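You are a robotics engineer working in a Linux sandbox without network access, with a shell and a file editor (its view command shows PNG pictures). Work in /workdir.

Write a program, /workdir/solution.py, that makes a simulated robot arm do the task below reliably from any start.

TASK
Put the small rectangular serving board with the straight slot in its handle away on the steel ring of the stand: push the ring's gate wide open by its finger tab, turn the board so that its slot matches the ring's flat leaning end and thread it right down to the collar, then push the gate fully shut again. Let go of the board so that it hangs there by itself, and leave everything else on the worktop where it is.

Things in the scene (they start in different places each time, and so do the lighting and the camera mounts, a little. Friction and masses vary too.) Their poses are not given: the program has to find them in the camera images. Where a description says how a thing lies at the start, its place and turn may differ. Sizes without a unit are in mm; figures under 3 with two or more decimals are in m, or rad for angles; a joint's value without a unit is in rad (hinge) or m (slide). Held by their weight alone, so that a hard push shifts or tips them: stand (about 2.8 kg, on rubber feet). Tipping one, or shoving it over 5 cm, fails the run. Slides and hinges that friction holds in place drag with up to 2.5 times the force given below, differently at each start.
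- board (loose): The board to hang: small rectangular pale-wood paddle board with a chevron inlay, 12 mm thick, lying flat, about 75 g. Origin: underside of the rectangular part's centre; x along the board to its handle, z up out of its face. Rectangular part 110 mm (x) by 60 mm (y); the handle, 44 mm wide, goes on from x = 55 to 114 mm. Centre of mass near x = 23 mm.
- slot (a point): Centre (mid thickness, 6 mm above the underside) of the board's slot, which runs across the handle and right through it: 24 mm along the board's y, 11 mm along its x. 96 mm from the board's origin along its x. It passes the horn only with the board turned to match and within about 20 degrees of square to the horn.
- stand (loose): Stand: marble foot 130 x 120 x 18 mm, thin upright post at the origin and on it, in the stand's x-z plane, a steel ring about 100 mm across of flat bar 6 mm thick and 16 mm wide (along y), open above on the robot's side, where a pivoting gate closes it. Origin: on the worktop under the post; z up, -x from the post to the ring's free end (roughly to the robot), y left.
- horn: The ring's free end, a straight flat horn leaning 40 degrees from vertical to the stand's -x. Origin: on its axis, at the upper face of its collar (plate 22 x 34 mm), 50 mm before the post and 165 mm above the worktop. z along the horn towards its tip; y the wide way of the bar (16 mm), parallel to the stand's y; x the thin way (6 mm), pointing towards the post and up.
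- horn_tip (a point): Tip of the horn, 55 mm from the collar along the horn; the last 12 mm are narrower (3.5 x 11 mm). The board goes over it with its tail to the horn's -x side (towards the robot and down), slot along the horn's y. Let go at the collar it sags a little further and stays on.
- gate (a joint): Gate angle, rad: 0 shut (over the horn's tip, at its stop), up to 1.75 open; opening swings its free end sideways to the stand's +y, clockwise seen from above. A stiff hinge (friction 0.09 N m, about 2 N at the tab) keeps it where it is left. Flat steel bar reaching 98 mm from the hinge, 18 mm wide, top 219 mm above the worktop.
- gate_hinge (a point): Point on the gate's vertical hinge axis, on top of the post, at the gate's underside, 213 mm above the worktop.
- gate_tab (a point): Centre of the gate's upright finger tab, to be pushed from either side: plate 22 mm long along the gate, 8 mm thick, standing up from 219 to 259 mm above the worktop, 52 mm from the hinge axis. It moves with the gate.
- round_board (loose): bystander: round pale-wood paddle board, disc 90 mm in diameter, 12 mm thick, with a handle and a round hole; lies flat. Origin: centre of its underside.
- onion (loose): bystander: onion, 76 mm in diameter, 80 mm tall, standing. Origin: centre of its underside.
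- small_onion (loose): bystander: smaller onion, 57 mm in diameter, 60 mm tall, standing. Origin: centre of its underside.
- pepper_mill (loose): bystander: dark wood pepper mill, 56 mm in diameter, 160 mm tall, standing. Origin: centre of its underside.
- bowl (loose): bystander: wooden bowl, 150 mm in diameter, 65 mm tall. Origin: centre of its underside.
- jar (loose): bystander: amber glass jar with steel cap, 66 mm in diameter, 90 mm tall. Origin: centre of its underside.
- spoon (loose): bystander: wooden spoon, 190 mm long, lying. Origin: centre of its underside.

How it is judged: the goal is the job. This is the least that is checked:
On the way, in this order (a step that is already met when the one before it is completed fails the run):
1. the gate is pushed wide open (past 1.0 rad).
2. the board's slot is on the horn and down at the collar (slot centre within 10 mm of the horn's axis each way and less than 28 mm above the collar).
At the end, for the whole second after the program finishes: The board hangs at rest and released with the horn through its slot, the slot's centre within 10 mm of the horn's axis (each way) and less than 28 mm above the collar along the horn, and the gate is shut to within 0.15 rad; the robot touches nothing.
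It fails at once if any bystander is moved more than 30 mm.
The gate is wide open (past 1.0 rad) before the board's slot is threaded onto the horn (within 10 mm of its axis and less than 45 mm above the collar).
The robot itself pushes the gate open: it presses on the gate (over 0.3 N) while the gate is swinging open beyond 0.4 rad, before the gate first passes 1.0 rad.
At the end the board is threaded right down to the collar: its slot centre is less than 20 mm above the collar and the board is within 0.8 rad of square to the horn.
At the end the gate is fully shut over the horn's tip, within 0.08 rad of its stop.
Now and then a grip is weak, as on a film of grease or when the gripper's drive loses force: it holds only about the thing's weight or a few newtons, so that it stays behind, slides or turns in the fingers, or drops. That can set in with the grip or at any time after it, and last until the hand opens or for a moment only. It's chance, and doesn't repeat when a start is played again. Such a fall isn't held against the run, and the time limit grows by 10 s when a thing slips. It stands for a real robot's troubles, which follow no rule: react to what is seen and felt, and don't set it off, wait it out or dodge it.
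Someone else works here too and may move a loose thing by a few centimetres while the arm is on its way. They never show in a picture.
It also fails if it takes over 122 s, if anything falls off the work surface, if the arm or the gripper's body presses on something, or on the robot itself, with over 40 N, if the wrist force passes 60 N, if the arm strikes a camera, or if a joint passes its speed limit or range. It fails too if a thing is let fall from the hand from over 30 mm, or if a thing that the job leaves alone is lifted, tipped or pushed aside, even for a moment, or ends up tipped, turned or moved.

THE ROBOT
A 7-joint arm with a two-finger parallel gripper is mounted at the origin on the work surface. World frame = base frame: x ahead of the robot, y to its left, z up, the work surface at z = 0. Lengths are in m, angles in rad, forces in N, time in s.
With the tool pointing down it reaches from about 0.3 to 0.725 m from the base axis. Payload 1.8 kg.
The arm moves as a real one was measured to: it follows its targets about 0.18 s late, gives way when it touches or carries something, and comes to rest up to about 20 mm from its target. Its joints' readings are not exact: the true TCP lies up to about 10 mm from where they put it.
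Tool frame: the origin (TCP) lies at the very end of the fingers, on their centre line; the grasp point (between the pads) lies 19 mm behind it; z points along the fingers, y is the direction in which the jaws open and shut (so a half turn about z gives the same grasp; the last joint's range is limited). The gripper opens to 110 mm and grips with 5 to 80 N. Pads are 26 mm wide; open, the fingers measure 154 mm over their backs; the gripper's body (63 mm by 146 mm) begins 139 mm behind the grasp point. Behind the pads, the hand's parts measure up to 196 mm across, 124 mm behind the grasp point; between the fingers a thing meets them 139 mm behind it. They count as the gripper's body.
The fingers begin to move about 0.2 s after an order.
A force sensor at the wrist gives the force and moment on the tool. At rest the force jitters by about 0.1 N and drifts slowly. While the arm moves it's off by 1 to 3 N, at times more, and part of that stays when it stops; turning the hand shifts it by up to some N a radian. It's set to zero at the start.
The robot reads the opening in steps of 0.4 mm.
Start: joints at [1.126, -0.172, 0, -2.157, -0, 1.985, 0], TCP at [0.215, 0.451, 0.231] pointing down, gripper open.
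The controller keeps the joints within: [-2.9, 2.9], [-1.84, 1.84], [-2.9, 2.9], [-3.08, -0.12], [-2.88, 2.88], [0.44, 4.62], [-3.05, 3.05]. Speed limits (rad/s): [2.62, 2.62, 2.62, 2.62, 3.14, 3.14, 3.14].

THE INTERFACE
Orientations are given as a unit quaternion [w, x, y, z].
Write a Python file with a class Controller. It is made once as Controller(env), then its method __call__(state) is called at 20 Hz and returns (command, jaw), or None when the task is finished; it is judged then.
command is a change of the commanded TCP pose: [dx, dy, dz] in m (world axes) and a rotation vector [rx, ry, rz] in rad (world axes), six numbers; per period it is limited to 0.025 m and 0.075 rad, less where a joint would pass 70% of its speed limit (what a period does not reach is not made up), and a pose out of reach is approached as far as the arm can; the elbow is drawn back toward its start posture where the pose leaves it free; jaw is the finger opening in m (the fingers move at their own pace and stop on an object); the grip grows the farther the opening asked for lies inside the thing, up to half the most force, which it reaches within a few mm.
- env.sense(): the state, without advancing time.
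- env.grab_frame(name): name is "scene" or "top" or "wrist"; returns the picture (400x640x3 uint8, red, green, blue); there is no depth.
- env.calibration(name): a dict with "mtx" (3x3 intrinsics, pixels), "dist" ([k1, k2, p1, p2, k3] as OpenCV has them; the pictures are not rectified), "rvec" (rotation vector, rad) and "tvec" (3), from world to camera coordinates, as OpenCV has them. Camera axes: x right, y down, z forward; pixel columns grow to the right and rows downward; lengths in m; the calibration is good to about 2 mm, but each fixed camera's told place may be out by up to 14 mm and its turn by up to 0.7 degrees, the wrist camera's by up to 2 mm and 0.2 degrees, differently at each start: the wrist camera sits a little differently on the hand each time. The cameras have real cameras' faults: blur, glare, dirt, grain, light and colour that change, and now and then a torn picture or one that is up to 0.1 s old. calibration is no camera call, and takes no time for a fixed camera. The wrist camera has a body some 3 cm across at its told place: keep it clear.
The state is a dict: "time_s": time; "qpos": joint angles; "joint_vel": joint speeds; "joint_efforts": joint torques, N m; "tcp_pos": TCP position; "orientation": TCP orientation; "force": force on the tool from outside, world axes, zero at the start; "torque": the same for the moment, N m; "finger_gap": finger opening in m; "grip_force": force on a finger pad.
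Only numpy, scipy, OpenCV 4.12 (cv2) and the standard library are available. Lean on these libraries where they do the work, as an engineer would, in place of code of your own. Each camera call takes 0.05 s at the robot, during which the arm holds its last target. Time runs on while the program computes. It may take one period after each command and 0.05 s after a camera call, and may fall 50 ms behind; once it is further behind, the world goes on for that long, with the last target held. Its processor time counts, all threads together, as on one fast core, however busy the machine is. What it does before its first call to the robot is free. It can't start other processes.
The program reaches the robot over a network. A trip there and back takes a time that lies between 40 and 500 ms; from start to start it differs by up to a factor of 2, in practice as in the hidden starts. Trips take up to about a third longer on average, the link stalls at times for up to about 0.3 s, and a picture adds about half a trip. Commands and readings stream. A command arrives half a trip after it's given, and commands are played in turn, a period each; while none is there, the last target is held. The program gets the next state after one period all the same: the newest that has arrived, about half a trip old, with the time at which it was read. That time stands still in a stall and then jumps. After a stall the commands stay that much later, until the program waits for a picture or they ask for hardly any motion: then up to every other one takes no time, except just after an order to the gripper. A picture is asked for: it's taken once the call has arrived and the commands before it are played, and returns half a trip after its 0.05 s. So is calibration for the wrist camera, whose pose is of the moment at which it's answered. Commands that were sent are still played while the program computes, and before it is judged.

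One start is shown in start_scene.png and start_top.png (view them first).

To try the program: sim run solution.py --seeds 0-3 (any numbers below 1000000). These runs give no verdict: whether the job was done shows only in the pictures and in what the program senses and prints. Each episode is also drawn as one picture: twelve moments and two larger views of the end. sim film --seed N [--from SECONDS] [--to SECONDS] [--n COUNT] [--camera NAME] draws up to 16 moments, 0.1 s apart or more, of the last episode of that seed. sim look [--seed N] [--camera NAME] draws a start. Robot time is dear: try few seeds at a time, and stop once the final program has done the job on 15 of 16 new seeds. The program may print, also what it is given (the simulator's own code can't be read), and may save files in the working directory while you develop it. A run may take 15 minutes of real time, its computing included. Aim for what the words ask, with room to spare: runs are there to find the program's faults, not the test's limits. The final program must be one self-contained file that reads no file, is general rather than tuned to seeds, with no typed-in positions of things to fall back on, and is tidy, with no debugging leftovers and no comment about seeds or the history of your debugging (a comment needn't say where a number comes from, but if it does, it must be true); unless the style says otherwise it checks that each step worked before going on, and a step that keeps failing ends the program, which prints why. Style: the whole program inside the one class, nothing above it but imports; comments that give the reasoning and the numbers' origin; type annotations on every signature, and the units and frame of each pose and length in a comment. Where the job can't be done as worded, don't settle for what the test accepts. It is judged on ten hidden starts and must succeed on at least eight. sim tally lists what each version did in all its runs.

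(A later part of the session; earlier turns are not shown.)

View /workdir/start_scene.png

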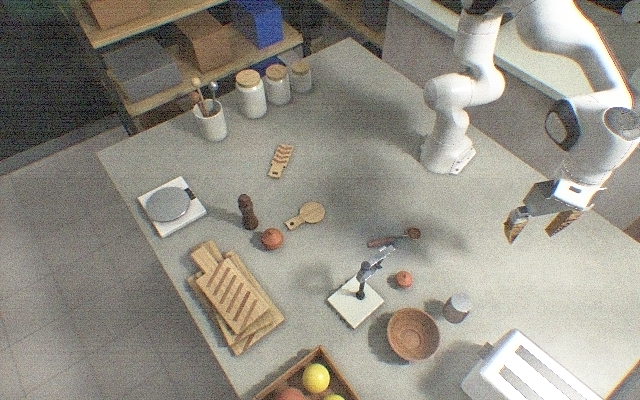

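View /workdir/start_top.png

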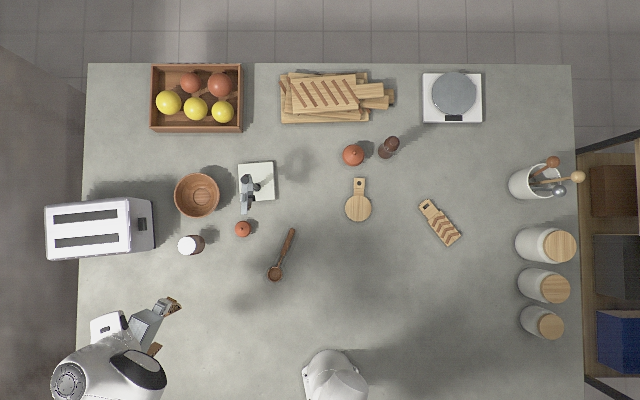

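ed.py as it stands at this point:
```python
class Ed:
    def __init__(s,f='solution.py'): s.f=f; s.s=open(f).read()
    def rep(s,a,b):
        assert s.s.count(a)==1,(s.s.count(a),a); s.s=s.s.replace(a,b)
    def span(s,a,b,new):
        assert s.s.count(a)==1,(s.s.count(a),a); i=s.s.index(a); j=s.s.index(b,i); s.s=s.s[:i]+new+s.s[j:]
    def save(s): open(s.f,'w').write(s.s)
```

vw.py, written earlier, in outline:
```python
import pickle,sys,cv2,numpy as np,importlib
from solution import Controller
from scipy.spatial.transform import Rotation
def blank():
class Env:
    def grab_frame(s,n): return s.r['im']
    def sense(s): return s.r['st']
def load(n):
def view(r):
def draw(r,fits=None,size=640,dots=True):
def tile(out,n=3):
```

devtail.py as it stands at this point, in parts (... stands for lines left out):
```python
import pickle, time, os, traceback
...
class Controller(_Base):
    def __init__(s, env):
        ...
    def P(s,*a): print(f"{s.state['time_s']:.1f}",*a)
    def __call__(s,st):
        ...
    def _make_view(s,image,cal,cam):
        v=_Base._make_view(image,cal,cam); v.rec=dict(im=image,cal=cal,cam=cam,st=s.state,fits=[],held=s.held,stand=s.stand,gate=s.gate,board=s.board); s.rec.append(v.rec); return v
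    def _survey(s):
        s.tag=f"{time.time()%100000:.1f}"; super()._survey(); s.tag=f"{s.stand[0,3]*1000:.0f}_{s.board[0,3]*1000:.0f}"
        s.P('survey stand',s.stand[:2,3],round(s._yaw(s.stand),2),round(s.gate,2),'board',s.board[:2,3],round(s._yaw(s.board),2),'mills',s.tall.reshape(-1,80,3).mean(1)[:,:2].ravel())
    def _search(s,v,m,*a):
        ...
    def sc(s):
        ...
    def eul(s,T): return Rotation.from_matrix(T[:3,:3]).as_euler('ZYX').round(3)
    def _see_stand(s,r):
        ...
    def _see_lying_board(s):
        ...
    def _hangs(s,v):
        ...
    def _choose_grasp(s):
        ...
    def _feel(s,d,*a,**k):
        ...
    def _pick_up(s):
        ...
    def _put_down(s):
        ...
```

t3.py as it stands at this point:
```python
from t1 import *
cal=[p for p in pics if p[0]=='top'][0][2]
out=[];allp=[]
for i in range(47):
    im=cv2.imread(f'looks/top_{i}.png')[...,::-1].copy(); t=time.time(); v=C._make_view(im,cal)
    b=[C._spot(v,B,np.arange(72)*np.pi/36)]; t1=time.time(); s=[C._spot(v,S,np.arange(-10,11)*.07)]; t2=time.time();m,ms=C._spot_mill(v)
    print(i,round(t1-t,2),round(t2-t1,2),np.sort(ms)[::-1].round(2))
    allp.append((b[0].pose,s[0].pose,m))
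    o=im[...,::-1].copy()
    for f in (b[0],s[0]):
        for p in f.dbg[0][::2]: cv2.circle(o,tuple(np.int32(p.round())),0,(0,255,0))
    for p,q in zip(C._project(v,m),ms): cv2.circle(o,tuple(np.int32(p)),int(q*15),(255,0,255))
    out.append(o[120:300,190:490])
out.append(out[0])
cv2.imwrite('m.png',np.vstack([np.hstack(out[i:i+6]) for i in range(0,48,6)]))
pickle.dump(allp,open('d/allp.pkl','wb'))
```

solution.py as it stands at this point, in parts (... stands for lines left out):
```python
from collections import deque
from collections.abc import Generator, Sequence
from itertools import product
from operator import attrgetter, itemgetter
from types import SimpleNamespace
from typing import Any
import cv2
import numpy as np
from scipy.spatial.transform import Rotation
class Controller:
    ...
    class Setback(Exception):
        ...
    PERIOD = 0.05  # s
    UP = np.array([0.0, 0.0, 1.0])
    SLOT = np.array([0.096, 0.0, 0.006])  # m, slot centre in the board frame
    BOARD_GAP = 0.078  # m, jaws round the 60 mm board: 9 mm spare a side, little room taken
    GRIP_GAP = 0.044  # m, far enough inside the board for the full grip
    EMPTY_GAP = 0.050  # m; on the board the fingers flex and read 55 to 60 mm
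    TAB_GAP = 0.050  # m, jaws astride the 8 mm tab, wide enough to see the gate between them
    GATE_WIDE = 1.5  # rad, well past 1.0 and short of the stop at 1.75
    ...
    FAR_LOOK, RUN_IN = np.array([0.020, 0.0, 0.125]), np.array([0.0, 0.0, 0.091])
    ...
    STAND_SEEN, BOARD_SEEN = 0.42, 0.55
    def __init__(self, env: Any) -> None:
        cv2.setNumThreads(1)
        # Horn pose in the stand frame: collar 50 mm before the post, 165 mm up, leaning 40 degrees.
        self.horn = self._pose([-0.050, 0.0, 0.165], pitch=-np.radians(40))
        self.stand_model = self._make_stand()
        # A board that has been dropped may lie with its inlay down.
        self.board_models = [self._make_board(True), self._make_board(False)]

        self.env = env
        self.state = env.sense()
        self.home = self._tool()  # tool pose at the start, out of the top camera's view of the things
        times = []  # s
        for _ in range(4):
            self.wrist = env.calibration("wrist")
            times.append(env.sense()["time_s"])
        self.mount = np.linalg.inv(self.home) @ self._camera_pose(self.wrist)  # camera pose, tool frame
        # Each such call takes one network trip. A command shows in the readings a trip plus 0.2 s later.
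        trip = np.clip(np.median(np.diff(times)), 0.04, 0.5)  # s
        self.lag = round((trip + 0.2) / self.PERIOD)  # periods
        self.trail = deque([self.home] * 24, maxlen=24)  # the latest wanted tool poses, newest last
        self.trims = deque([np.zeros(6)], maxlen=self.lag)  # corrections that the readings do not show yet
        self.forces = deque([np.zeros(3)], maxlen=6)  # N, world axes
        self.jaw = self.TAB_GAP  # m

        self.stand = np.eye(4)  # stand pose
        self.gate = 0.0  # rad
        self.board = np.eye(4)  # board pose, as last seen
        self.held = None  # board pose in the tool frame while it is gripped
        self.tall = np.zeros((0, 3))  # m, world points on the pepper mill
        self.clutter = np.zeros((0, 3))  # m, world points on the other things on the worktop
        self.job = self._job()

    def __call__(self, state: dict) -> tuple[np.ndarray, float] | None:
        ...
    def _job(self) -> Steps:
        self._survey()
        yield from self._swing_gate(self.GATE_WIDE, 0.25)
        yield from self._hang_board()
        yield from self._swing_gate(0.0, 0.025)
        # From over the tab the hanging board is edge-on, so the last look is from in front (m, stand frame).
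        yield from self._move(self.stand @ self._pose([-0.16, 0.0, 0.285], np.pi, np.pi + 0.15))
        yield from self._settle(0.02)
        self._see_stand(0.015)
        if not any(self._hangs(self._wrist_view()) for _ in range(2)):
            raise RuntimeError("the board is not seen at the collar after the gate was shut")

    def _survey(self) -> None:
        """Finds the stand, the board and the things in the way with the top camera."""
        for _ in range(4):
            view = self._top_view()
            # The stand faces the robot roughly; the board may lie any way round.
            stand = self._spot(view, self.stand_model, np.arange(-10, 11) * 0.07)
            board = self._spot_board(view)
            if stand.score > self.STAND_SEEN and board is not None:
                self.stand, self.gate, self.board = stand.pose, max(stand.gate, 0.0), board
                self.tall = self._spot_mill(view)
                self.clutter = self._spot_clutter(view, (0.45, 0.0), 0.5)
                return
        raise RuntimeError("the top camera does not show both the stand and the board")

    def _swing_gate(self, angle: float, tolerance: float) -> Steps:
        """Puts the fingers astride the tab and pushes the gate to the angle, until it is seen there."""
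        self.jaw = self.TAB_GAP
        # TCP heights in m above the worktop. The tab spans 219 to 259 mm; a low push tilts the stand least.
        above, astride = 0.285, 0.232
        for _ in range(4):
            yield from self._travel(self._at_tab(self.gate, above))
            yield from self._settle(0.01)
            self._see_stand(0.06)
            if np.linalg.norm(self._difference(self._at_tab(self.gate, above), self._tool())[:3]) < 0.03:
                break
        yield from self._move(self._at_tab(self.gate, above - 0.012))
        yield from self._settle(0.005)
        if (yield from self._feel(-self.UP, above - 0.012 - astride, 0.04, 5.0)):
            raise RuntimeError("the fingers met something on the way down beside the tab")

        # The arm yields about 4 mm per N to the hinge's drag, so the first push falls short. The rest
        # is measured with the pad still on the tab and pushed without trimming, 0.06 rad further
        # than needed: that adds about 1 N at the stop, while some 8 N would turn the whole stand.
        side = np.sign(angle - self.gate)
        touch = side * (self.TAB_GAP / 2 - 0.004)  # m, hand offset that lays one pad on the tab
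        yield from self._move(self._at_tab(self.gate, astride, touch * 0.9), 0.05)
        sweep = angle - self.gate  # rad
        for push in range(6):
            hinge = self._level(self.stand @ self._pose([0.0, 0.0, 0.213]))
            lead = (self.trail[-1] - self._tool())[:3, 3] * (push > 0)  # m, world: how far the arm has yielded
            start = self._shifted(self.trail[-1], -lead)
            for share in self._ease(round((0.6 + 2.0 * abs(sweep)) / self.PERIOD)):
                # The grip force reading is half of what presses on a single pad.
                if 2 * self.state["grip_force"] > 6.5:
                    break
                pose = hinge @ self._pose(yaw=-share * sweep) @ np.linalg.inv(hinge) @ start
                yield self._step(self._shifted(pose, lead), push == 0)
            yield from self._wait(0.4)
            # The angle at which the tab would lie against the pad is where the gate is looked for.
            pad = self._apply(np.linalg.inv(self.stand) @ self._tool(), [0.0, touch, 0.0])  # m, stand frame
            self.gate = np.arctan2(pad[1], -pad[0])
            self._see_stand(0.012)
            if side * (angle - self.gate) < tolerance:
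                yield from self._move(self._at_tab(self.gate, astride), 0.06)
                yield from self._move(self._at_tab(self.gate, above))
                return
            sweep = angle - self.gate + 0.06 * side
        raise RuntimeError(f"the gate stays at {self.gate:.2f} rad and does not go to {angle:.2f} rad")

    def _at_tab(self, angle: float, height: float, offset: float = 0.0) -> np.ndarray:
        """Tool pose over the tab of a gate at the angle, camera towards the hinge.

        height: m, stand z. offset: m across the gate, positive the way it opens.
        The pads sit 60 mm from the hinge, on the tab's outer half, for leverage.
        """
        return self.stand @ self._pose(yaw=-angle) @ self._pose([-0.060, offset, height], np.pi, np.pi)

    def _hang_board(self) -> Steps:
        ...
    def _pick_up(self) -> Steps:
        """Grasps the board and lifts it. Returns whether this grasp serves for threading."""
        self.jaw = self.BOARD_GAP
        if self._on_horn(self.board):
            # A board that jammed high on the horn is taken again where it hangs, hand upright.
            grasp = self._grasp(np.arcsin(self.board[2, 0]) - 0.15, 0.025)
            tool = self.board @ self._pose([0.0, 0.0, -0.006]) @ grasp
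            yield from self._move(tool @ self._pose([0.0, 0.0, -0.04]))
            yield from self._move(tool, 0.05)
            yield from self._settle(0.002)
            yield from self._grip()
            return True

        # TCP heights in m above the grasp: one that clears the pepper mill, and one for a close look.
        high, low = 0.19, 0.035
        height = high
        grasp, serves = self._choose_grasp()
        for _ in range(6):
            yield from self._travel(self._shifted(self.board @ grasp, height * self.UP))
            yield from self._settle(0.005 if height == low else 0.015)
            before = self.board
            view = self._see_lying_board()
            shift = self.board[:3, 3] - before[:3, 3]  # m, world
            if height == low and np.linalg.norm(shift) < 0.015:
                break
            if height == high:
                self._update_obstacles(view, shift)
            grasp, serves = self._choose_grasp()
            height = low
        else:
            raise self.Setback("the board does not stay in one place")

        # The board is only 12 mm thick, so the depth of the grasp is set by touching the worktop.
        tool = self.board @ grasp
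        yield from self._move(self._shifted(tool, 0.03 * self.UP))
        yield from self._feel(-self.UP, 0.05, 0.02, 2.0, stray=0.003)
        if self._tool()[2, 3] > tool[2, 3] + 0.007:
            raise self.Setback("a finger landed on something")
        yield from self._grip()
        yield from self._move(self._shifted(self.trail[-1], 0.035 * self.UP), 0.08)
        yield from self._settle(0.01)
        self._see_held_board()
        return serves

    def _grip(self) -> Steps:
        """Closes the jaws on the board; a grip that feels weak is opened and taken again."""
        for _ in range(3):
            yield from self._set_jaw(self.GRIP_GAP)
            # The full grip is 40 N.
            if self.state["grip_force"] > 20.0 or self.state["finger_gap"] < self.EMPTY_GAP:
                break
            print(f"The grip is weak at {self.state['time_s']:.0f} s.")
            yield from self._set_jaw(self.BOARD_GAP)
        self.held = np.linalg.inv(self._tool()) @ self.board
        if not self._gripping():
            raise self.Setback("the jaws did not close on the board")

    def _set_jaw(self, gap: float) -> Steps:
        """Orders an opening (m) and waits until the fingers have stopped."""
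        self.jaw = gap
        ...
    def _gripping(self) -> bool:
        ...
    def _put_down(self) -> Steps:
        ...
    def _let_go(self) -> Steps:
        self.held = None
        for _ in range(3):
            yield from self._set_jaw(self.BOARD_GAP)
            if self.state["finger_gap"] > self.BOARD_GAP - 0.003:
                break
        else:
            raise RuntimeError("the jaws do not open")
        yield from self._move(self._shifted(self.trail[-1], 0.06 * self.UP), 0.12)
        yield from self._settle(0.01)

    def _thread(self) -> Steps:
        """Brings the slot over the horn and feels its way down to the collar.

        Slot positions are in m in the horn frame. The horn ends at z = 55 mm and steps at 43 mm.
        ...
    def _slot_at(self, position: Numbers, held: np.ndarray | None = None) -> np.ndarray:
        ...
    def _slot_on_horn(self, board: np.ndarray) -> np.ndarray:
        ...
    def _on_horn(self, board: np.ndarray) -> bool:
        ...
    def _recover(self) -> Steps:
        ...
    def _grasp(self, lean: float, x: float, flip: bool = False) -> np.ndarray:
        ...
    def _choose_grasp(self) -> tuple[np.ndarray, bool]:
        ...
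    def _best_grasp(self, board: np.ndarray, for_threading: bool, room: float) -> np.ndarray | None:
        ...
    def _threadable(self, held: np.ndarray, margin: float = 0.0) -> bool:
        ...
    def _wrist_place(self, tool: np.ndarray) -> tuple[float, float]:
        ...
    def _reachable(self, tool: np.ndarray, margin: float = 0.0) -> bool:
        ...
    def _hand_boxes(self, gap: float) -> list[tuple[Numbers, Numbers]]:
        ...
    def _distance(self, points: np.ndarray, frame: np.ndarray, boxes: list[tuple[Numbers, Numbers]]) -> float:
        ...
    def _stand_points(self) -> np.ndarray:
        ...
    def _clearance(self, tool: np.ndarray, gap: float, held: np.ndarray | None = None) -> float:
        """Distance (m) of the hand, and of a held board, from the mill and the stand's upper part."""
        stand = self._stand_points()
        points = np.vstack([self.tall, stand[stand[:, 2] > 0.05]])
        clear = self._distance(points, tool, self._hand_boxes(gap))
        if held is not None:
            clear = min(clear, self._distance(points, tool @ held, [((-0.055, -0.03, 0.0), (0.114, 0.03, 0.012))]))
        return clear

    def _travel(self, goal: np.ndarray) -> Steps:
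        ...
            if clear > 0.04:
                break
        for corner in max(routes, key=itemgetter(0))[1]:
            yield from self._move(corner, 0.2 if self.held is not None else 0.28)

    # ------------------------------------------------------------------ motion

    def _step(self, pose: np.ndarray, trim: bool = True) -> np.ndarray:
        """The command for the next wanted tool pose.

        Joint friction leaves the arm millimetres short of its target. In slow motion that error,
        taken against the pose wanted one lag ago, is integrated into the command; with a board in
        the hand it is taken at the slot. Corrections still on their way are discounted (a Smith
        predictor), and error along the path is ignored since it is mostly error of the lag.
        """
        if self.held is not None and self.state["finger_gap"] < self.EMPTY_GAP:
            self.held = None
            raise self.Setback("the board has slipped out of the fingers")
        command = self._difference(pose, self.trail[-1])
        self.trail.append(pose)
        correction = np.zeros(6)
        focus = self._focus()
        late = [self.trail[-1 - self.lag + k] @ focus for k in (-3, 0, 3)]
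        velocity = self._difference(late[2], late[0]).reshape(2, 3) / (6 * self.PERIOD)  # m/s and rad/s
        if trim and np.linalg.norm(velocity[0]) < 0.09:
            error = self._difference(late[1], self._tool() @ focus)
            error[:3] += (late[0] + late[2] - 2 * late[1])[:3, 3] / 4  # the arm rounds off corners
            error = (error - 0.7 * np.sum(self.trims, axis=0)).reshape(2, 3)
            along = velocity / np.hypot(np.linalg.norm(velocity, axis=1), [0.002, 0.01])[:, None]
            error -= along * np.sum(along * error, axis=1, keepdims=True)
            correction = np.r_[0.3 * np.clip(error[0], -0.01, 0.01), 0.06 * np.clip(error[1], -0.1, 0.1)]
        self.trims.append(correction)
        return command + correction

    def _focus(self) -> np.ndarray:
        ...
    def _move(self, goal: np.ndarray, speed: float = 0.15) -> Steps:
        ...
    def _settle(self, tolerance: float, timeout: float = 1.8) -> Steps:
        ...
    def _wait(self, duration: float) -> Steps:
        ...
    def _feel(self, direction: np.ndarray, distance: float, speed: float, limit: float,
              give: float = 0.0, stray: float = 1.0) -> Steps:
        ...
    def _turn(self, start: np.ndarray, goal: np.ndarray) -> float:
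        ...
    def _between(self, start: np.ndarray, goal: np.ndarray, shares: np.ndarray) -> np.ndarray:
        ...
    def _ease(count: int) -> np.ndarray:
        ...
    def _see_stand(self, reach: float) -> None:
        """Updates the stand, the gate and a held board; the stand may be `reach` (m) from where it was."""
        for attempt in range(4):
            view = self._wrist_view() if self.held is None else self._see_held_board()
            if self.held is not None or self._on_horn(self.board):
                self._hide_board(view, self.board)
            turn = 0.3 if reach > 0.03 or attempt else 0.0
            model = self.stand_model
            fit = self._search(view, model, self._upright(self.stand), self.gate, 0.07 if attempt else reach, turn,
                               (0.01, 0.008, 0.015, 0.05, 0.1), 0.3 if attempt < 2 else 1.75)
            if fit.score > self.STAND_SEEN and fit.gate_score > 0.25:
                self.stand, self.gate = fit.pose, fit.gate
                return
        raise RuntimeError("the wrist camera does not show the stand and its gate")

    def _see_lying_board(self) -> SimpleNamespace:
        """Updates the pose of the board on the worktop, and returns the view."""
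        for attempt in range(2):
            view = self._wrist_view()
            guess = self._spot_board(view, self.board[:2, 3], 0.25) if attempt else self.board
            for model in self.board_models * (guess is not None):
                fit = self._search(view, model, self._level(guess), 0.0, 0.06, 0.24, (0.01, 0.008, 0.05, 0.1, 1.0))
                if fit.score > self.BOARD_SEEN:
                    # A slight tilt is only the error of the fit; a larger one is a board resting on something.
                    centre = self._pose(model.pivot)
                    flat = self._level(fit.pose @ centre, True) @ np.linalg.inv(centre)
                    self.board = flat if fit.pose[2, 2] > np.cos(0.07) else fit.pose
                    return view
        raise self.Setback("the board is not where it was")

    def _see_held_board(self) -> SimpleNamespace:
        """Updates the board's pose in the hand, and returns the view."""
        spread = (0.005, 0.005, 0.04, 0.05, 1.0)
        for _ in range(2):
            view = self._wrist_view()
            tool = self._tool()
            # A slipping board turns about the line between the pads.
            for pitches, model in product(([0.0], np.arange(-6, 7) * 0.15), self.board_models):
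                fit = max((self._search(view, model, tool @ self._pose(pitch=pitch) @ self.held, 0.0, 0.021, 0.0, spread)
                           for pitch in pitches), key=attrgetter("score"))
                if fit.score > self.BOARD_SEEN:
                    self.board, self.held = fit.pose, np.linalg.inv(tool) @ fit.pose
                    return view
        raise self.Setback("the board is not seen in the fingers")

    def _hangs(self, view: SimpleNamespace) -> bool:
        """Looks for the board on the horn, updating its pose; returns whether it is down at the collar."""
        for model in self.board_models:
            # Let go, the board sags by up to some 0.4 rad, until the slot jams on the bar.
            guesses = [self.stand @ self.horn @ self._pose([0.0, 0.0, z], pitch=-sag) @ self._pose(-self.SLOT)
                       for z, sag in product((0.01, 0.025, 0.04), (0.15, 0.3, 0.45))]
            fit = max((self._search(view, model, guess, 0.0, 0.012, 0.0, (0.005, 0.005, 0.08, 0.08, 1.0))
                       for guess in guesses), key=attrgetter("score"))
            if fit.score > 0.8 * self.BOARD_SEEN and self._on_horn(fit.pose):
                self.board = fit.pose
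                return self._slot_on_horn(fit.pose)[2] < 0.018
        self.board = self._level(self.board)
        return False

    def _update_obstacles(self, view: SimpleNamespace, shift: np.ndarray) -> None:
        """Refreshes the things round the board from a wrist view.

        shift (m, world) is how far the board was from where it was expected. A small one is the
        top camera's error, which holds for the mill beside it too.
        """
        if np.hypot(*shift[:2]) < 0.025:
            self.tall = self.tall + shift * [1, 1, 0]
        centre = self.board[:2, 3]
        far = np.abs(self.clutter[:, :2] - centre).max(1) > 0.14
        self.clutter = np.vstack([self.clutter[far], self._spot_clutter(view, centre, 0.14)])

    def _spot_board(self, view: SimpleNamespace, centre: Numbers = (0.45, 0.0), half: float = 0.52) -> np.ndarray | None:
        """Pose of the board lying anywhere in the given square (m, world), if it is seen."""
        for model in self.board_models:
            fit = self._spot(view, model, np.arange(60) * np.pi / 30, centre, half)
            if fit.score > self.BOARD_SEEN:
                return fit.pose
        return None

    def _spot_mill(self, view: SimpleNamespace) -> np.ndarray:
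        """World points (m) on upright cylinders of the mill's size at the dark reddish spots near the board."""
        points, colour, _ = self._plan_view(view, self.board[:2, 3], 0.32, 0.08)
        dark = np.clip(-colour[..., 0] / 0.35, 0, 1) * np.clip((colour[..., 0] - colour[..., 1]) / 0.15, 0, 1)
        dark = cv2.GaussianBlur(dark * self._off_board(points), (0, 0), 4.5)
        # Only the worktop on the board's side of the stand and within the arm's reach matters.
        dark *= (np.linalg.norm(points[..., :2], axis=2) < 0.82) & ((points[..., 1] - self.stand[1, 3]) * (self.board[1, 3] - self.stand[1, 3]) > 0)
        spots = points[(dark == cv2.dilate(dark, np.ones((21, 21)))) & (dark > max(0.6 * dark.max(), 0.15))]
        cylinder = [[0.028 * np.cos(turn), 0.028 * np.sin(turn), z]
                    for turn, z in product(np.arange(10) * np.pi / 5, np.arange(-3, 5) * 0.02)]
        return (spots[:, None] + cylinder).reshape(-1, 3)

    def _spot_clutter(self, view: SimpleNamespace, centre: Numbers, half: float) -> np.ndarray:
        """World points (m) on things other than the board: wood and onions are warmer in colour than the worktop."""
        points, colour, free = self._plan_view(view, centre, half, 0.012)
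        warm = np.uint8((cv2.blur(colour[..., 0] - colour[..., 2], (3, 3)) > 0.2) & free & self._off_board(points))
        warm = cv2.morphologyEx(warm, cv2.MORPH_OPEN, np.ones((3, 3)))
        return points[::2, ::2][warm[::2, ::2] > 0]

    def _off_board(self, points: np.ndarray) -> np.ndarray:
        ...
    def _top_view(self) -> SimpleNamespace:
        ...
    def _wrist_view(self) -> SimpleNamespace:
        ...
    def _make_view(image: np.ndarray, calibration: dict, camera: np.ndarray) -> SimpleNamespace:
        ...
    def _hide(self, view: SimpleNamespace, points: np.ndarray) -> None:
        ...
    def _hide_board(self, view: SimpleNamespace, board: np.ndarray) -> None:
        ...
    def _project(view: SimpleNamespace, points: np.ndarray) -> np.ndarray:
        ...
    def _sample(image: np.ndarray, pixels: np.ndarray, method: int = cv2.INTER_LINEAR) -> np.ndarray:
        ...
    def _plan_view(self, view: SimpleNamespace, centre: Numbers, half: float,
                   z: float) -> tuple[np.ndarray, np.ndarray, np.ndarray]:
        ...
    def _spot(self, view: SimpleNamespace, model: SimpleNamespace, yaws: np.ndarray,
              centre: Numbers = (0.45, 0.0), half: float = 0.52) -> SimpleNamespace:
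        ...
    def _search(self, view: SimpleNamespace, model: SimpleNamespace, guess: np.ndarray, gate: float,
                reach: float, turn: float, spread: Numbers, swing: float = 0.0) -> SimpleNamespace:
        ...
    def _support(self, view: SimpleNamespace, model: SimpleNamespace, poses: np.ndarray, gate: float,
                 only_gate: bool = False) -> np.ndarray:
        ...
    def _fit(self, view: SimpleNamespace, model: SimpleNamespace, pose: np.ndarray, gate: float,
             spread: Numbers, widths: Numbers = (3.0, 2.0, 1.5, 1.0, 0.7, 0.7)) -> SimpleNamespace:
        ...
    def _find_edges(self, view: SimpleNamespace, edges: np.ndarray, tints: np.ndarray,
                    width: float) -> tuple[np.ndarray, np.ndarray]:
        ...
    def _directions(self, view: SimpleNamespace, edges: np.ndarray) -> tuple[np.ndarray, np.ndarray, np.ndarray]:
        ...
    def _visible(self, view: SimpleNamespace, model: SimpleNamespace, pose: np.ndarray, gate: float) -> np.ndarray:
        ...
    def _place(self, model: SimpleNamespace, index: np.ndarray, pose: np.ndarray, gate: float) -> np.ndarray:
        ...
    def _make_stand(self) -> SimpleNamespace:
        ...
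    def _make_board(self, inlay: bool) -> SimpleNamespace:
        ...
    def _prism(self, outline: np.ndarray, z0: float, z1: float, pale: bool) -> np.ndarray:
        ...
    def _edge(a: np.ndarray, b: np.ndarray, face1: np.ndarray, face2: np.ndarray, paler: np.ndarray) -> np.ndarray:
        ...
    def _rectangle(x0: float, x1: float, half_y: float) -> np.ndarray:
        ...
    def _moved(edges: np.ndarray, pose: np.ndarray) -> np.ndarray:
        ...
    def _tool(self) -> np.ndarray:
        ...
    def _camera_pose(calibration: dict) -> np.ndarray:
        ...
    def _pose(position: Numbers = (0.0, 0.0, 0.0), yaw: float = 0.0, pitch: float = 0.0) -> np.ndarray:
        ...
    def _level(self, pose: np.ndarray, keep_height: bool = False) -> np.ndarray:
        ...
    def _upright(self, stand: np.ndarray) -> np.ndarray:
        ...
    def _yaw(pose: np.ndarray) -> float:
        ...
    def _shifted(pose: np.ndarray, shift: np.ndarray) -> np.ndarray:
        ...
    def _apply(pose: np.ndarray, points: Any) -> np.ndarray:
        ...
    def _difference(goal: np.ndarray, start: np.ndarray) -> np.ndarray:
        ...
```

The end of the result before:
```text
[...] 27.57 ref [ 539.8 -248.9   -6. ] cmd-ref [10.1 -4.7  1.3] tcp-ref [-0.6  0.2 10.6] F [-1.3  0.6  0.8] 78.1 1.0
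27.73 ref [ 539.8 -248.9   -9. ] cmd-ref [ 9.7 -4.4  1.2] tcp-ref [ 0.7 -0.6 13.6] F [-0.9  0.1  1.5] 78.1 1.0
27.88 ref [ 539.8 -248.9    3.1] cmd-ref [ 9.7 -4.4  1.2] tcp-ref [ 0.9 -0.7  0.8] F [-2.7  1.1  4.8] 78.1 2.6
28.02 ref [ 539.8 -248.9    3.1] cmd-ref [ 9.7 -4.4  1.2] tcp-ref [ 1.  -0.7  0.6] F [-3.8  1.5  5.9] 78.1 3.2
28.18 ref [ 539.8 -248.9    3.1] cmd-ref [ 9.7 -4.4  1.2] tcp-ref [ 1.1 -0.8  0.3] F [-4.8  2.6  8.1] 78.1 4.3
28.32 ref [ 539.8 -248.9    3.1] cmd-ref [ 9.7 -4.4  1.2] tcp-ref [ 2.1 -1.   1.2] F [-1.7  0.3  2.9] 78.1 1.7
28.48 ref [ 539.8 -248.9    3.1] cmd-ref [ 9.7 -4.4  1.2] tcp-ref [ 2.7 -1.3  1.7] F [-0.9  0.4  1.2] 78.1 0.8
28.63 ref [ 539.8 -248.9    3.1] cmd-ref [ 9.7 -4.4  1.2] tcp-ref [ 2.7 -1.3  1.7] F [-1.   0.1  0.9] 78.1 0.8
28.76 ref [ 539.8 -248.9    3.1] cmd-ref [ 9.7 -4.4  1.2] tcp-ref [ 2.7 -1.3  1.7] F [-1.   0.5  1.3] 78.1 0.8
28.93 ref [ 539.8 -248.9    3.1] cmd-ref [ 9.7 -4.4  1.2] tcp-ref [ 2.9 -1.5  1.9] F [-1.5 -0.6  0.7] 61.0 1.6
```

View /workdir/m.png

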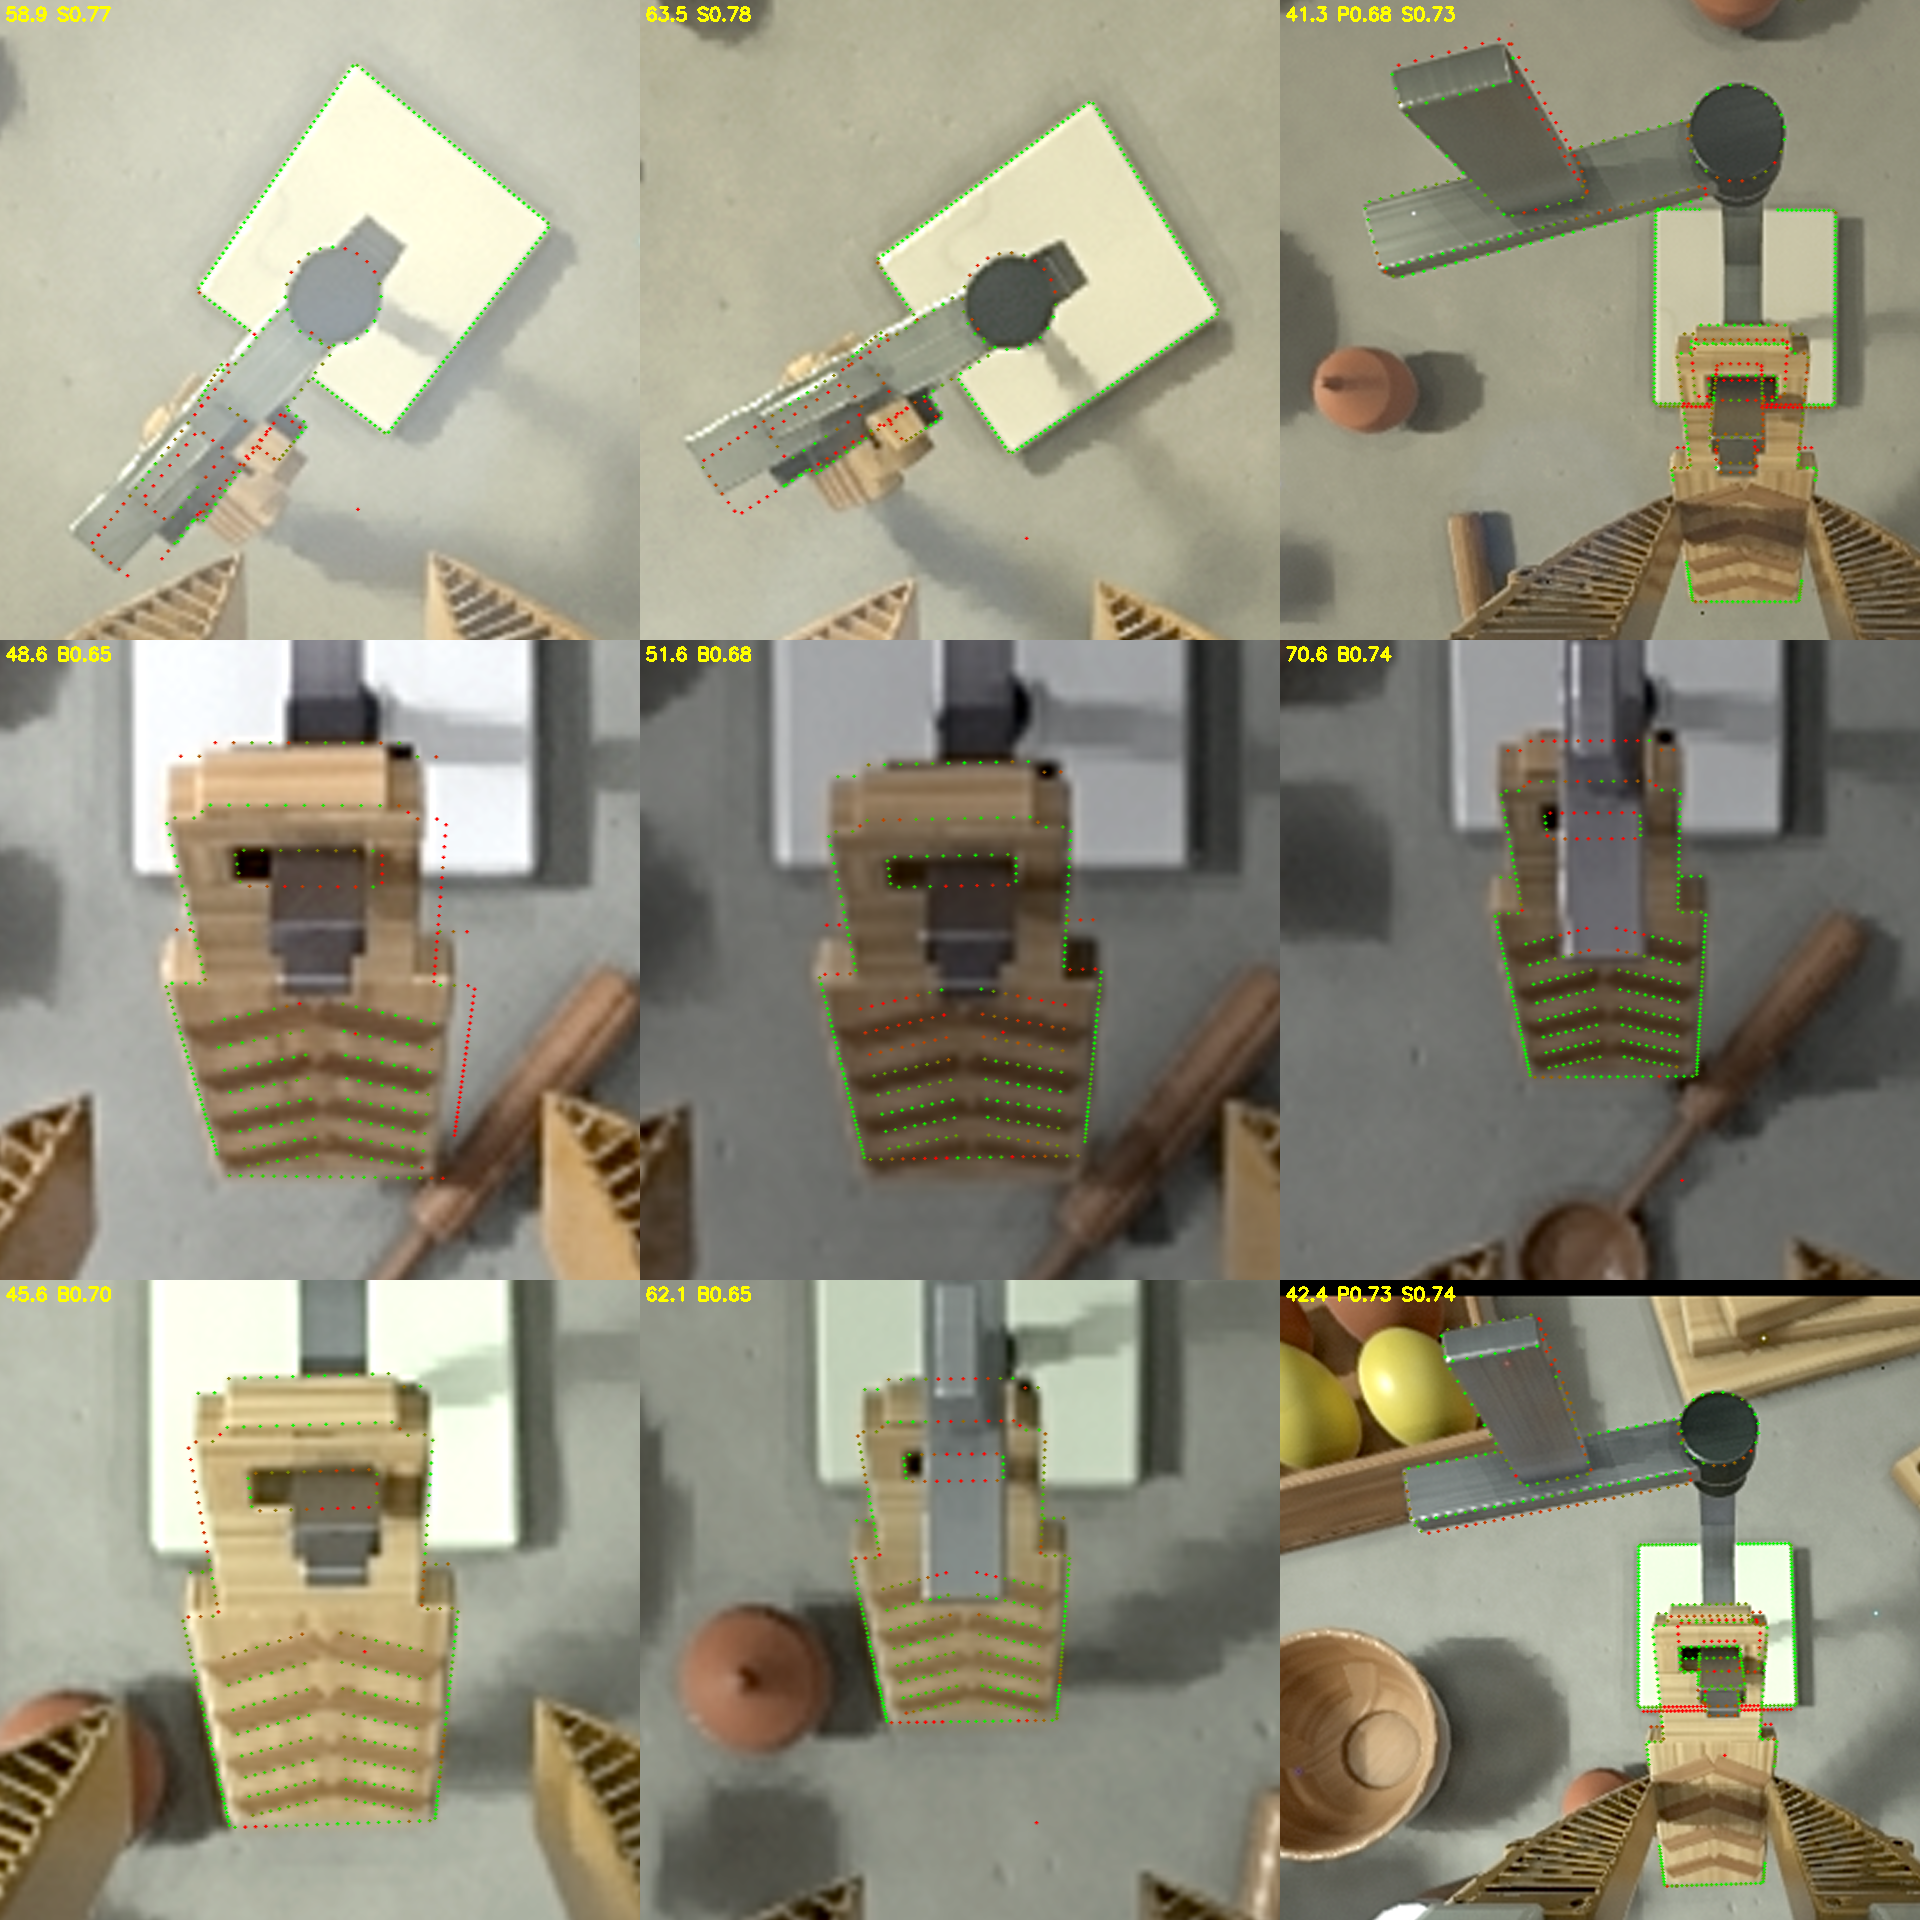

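```bash
cd /workdir; python3 - <<'E'
from ed import Ed
e=Ed()
e.span("        yield from self._swing_gate(0.0, 0.025)","    def _survey",'''        for _ in range(3):
            yield from self._swing_gate(0.0, 0.025)
            # From over the tab the hanging board is edge-on, so the last look is from in front (m, stand frame).
            yield from self._move(self.stand @ self._pose([-0.16, 0.0, 0.285], np.pi, np.pi + 0.15))
            yield from self._settle(0.02)
            self._see_stand(0.015)
            if self.gate < 0.04:
                break
        else:
            raise RuntimeError(f"the gate is still {self.gate:.2f} rad open")
        if not any(self._hangs(self._wrist_view()) for _ in range(2)):
            raise RuntimeError("the board is not seen at the collar after the gate was shut")

''')
e.span("        # The arm yields about 4 mm per N","    def _at_tab",'''        # The first push stops 0.08 rad early. The rest is measured with the pad still on the tab and pushed
        # untrimmed, 0.05 rad further than needed. The arm yields about 4 mm per N, so that adds under 1 N
        # at the stop, while some 8 N would turn the whole stand.
        side = np.sign(angle - self.gate)
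        touch = side * (self.TAB_GAP / 2 - 0.004)  # m, hand offset that lays one pad on the tab
        # Turned a little ahead of the gate, the pad meets the tab's outer edge, where the leverage is best.
        yield from self._move(self._at_tab(self.gate, astride, touch * 0.85) @ self._pose(yaw=0.08 * side), 0.05)
        sweep = angle - 0.08 * side - self.gate  # rad
        for push in range(4):
            yield from self._sweep(sweep, push == 0)
            # The gate is looked for round the angle at which the tab would lie against the pad.
            pad = self._apply(np.linalg.inv(self.stand) @ self._tool(), [0.0, touch, 0.0])  # m, stand frame
            self.gate = np.clip(np.arctan2(pad[1], -pad[0]), 0.0, 1.75)
            self._see_stand(0.012)
            if side * (angle - self.gate) < tolerance:
                yield from self._move(self._shifted(self.trail[-1], (0.75 * touch + 0.008 * side) * self._tool()[:3, 1]), 0.06)
                yield from self._move(self._shifted(self.trail[-1], (above - astride) * self.UP))
                return
            sweep = np.clip(angle - self.gate + 0.05 * side, -0.4, 0.4)
        raise RuntimeError(f"the gate stays at {self.gate:.2f} rad and does not go to {angle:.2f} rad")

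    def _sweep(self, angle: float, trim: bool) -> Steps:
        """Swings the hand about the gate's hinge by the angle (rad, positive opens), stopping at 6.5 N."""
        hinge = self._level(self.stand @ self._pose([0.0, 0.0, 0.213]))
        start = np.linalg.inv(hinge) @ self.trail[-1]  # tool pose, hinge frame
        shares = np.r_[self._ease(round((0.6 + 2.0 * abs(angle)) / self.PERIOD)), np.ones(6 * trim)]
        lead = np.zeros(3)  # m, world: the trim that makes up for the drag, which turns with the gate
        for share, change in zip(shares, np.diff(shares, prepend=0.0)):
            # The grip force reading is half of what presses on a single pad.
            if 2 * self.state["grip_force"] > 6.5:
                break
            command = self._step(hinge @ self._pose(yaw=-share * angle) @ start, trim, along_path=True)
            turn = np.cross(-change * angle * self.UP, lead)
            lead += turn + self.trims[-1][:3]
            yield command + np.r_[turn, 0.0, 0.0, 0.0]
        yield from self._wait(0.45)

''')
e.rep("        The pads sit 60 mm from the hinge, on the tab's outer half, for leverage.\n","        The 26 mm pads sit 55 mm from the hinge, so that they cover the tab's outer edge.\n")
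e.rep("self._pose([-0.060, offset, height]","self._pose([-0.055, offset, height]")
e.rep("def _step(self, pose: np.ndarray, trim: bool = True)","def _step(self, pose: np.ndarray, trim: bool = True, along_path: bool = False)")
e.rep("and error along the path is ignored since it is mostly error of the lag.","and error along the path, mostly error of the lag, is ignored unless asked for.")
e.rep("            error -= along * np.sum(along * error, axis=1, keepdims=True)","            along[0] *= not along_path\n            error -= along * np.sum(along * error, axis=1, keepdims=True)")
e.rep("0.3 if attempt < 2 else 1.75","0.35 if attempt < 2 else 1.75")
# one face model
e.rep("        self.board_models = [self._make_board(True), self._make_board(False)]\n","        self.board_models = [self._make_board(True), self._make_board(False)]\n        self.face = self.board_models[0]\n")
e.rep("                    self.board = flat if fit.pose[2, 2] > np.cos(0.07) else fit.pose\n","                    self.board, self.face = flat if fit.pose[2, 2] > np.cos(0.07) else fit.pose, model\n")
e.span("            for pitches, model in product(([0.0]","                if fit.score > self.BOARD_SEEN:\n                    self.board, self.held",'''            for pitches in (np.arange(-1, 3) * 0.05, np.arange(-9, 10) * 0.1):
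                fit = max((self._search(view, self.face, tool @ self._pose(pitch=pitch) @ self.held, 0.0, 0.018, 0.0, spread)
                           for pitch in pitches), key=attrgetter("score"))
''')
e.span("        for model in self.board_models:\n            # Let go","        self.board = self._level(self.board)",'''        # Let go, the board sags by about 0.4 rad until the slot jams on the bar, 2 mm off its axis.
        horn, off_axis = self.stand @ self.horn, -0.002
        guesses = [horn @ self._pose([off_axis, 0.0, z], pitch=-sag) @ self._pose(-self.SLOT)
                   for z, sag in product((0.008, 0.015, 0.023, 0.031, 0.04), (0.3, 0.42))]
        fit = max((self._search(view, self.face, guess, 0.0, 0.006, 0.0, (0.002, 0.002, 0.05, 0.05, 1.0))
                   for guess in guesses), key=attrgetter("score"))
        if fit.score > 0.8 * self.BOARD_SEEN:
            # Depth is the least certain part of a fit, so the slot is slid along the line of sight onto the bar.
            slot = self._slot_on_horn(fit.pose)
            sight = slot - self._apply(np.linalg.inv(horn), view.eye)  # m, horn frame
            slide = np.clip((off_axis - slot[0]) / sight[0], -0.08, 0.08) * sight
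            board = self._shifted(fit.pose, horn[:3, :3] @ slide)
            if self._on_horn(board):
                self.board = board
                return self._slot_on_horn(board)[2] < 0.018
''')
# mill
e.rep("        self.tall = np.zeros((0, 3))  # m, world points on the pepper mill","        self.mills = np.zeros((0, 2))  # m, world x and y of what may be the pepper mill")
e.rep("                self.tall = self._spot_mill(view)\n","                self.mills = self._spot_mills(view)\n")
e.rep("points = np.vstack([self.tall, stand[stand[:, 2] > 0.05]])","mills = (np.pad(self.mills, ((0, 0), (0, 1)))[:, None] + self.mill_shape).reshape(-1, 3)\n        points = np.vstack([mills, stand[stand[:, 2] > 0.05]])")
e.rep("        self.face = self.board_models[0]\n","""        self.face = self.board_models[0]
        self.mill_shape = np.array([[0.028 * np.cos(turn), 0.028 * np.sin(turn), z]  # m, mill frame
                                    for turn, z in product(np.arange(10) * np.pi / 5, np.arange(1, 9) * 0.02)])
""")
e.rep("self._update_obstacles(view, shift)","self._update_obstacles(view)")
e.span("    def _update_obstacles","        centre = self.board[:2, 3]\n",'''    def _update_obstacles(self, view: SimpleNamespace) -> None:
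        """Refreshes the things round the board from a wrist view; the top camera may put them 30 mm out."""
        for mill in self.mills:
            points, likeness = self._mill_likeness(view, mill, 0.08)
            likeness *= np.linalg.norm(points - mill, axis=2) < 0.05
            if likeness.max() > 0.4:
                mill[:] = points.reshape(-1, 2)[likeness.argmax()]
''')
e.span("    def _spot_mill(","    def _spot_clutter",'''    def _spot_mills(self, view: SimpleNamespace) -> np.ndarray:
        """World x and y (m) of the spots near the board that look most like the pepper mill."""
        points, likeness = self._mill_likeness(view, self.board[:2, 3], 0.32)
        # Things out of reach, or beyond the stand as seen from the board, are not in the way.
        beyond = (points[..., 1] - self.stand[1, 3]) * (self.board[1, 3] - self.stand[1, 3]) < 0
        likeness *= (np.linalg.norm(points, axis=2) < 0.83) & ~beyond
        peaks = likeness == cv2.dilate(likeness, np.ones((21, 21)))
        return points[peaks & (likeness > max(0.65 * likeness.max(), 0.12))]

    def _mill_likeness(self, view: SimpleNamespace, centre: Numbers, half: float) -> tuple[np.ndarray, np.ndarray]:
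        """World x and y (m) of a square's cells, and how dark and reddish an upright column on each looks (0 to 1)."""
        slices = []
        for z in (0.015, 0.05, 0.085, 0.12, 0.15):  # m, up the mill
            points, colour, free = self._plan_view(view, centre, half, z)
            dark = np.clip(-colour[..., 0] / 0.35, 0, 1) * np.clip((colour[..., 0] - colour[..., 1]) / 0.15, 0, 1)
            slices.append(cv2.GaussianBlur(dark * free, (0, 0), 3.5))
        return points[..., :2], np.mean(slices, axis=0) * self._off_board(points)

''')
e.save()
d=Ed('devtail.py')
d.rep("s.tall.reshape(-1,80,3).mean(1)[:,:2].ravel()","s.mills.ravel()")
d.s+='''    def _update_obstacles(s,v):
        super()._update_obstacles(v); s.P('mills',s.mills.ravel())
    def _sweep(s,a,t):
        n=len(s.log); yield from super()._sweep(a,t)
        L=s.log[n:]; p=np.array([s._apply(np.linalg.inv(s.stand),l[0]['tcp_pos']) for l in L]); r=np.sqrt(np.maximum(p[:,0]**2+p[:,1]**2-.021**2,0))*1000
        s.P('  sweep',round(a,2),'radius',r[8:].min().round(),r[8:].max().round(),r[-1].round(),'z',(p[:,2].min()*1000).round(),'pad N',round(2*max(l[0]['grip_force'] for l in L),1),round(2*L[-1][0]['grip_force'],1))
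'''
d.save()
E
cat > t5.py <<'E'
from vw import *
out=[]
for n,ts in [('537_556',[49.8]),('518_505',[44]),('493_562',[48.6,51.6,70.6]),('620_515',[45.6,62.1])]:
    rec=load(n)
    for t in ts:
        r=at(rec,t); C.stand=r['stand']; C.board=r['board']; C.face=C.board_models[0]; print(n,t,C._hangs(view(r)),C._slot_on_horn(C.board)*1000)
    r=rec[0]; C.stand=rec[1]['stand']; C.board=rec[1]['board']; C.mills=C._spot_mills(view(r)); print(C.mills.ravel())
    r=[r for r in rec[1:] if r['fits'][0][0]=='B'][0]; v=view(r); C.board=r['fits'][0][1].pose; C.clutter=np.zeros((0,3)); print([C._mill_likeness(v,m,.08)[1].max() for m in C.mills]); C._update_obstacles(v); print(C.mills.ravel())
    o=r['im'][...,::-1].copy()
    for m in C.mills:
        for z in np.arange(0,.17,.02): cv2.circle(o,tuple(np.int32(C._project(v,np.r_[m,z]))),2,(0,255,0))
    for p in C._project(v,C.clutter): cv2.circle(o,tuple(np.int32(p)),1,(255,0,0))
    out.append(o)
allp=pickle.load(open('d/allp.pkl','rb')); cal=load('537_556')[0]['cal']; o2=[]
for i in range(47):
    im=cv2.imread(f'looks/top_{i}.png'); v=C._make_view(im[...,::-1].copy(),cal,C._camera_pose(cal)); C.board,C.stand=allp[i][:2]
    for m in C._spot_mills(v): cv2.circle(im,tuple(np.int32(C._project(v,np.r_[m,.08]))),12,(0,255,0))
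    o2.append(im[130:230,300:460])
tile(o2,8); a=cv2.imread('m.png'); tile(out,2); cv2.imwrite('m.png',np.vstack([cv2.imread('m.png'),a]))
E
python3 t5.py
```

View /workdir/m.png

```text
537_556 49.8 True [-2.    -2.206 10.084]
[ 0.682 -0.165  0.804 -0.001]
[np.float32(0.28651854), np.float32(0.16986474)]
[ 0.682 -0.165  0.804 -0.001]
518_505 44 True [-2.    -3.172  8.607]
[ 0.778 -0.154]
[np.float32(0.1107342)]
[ 0.778 -0.154]
493_562 48.6 True [-2.     1.827  9.897]
493_562 51.6 True [-2.     0.589  6.464]
493_562 70.6 True [-2.     3.933 10.904]
[ 0.765 -0.239]
[np.float32(0.79878104)]
[ 0.765 -0.235]
620_515 45.6 True [-2.     3.118  6.321]
620_515 62.1 True [-2.     4.481  9.595]
[ 0.777 -0.195  0.735 -0.118]
[np.float32(0.22596565), np.float32(0.3306895)]
[ 0.777 -0.195  0.735 -0.118]
```

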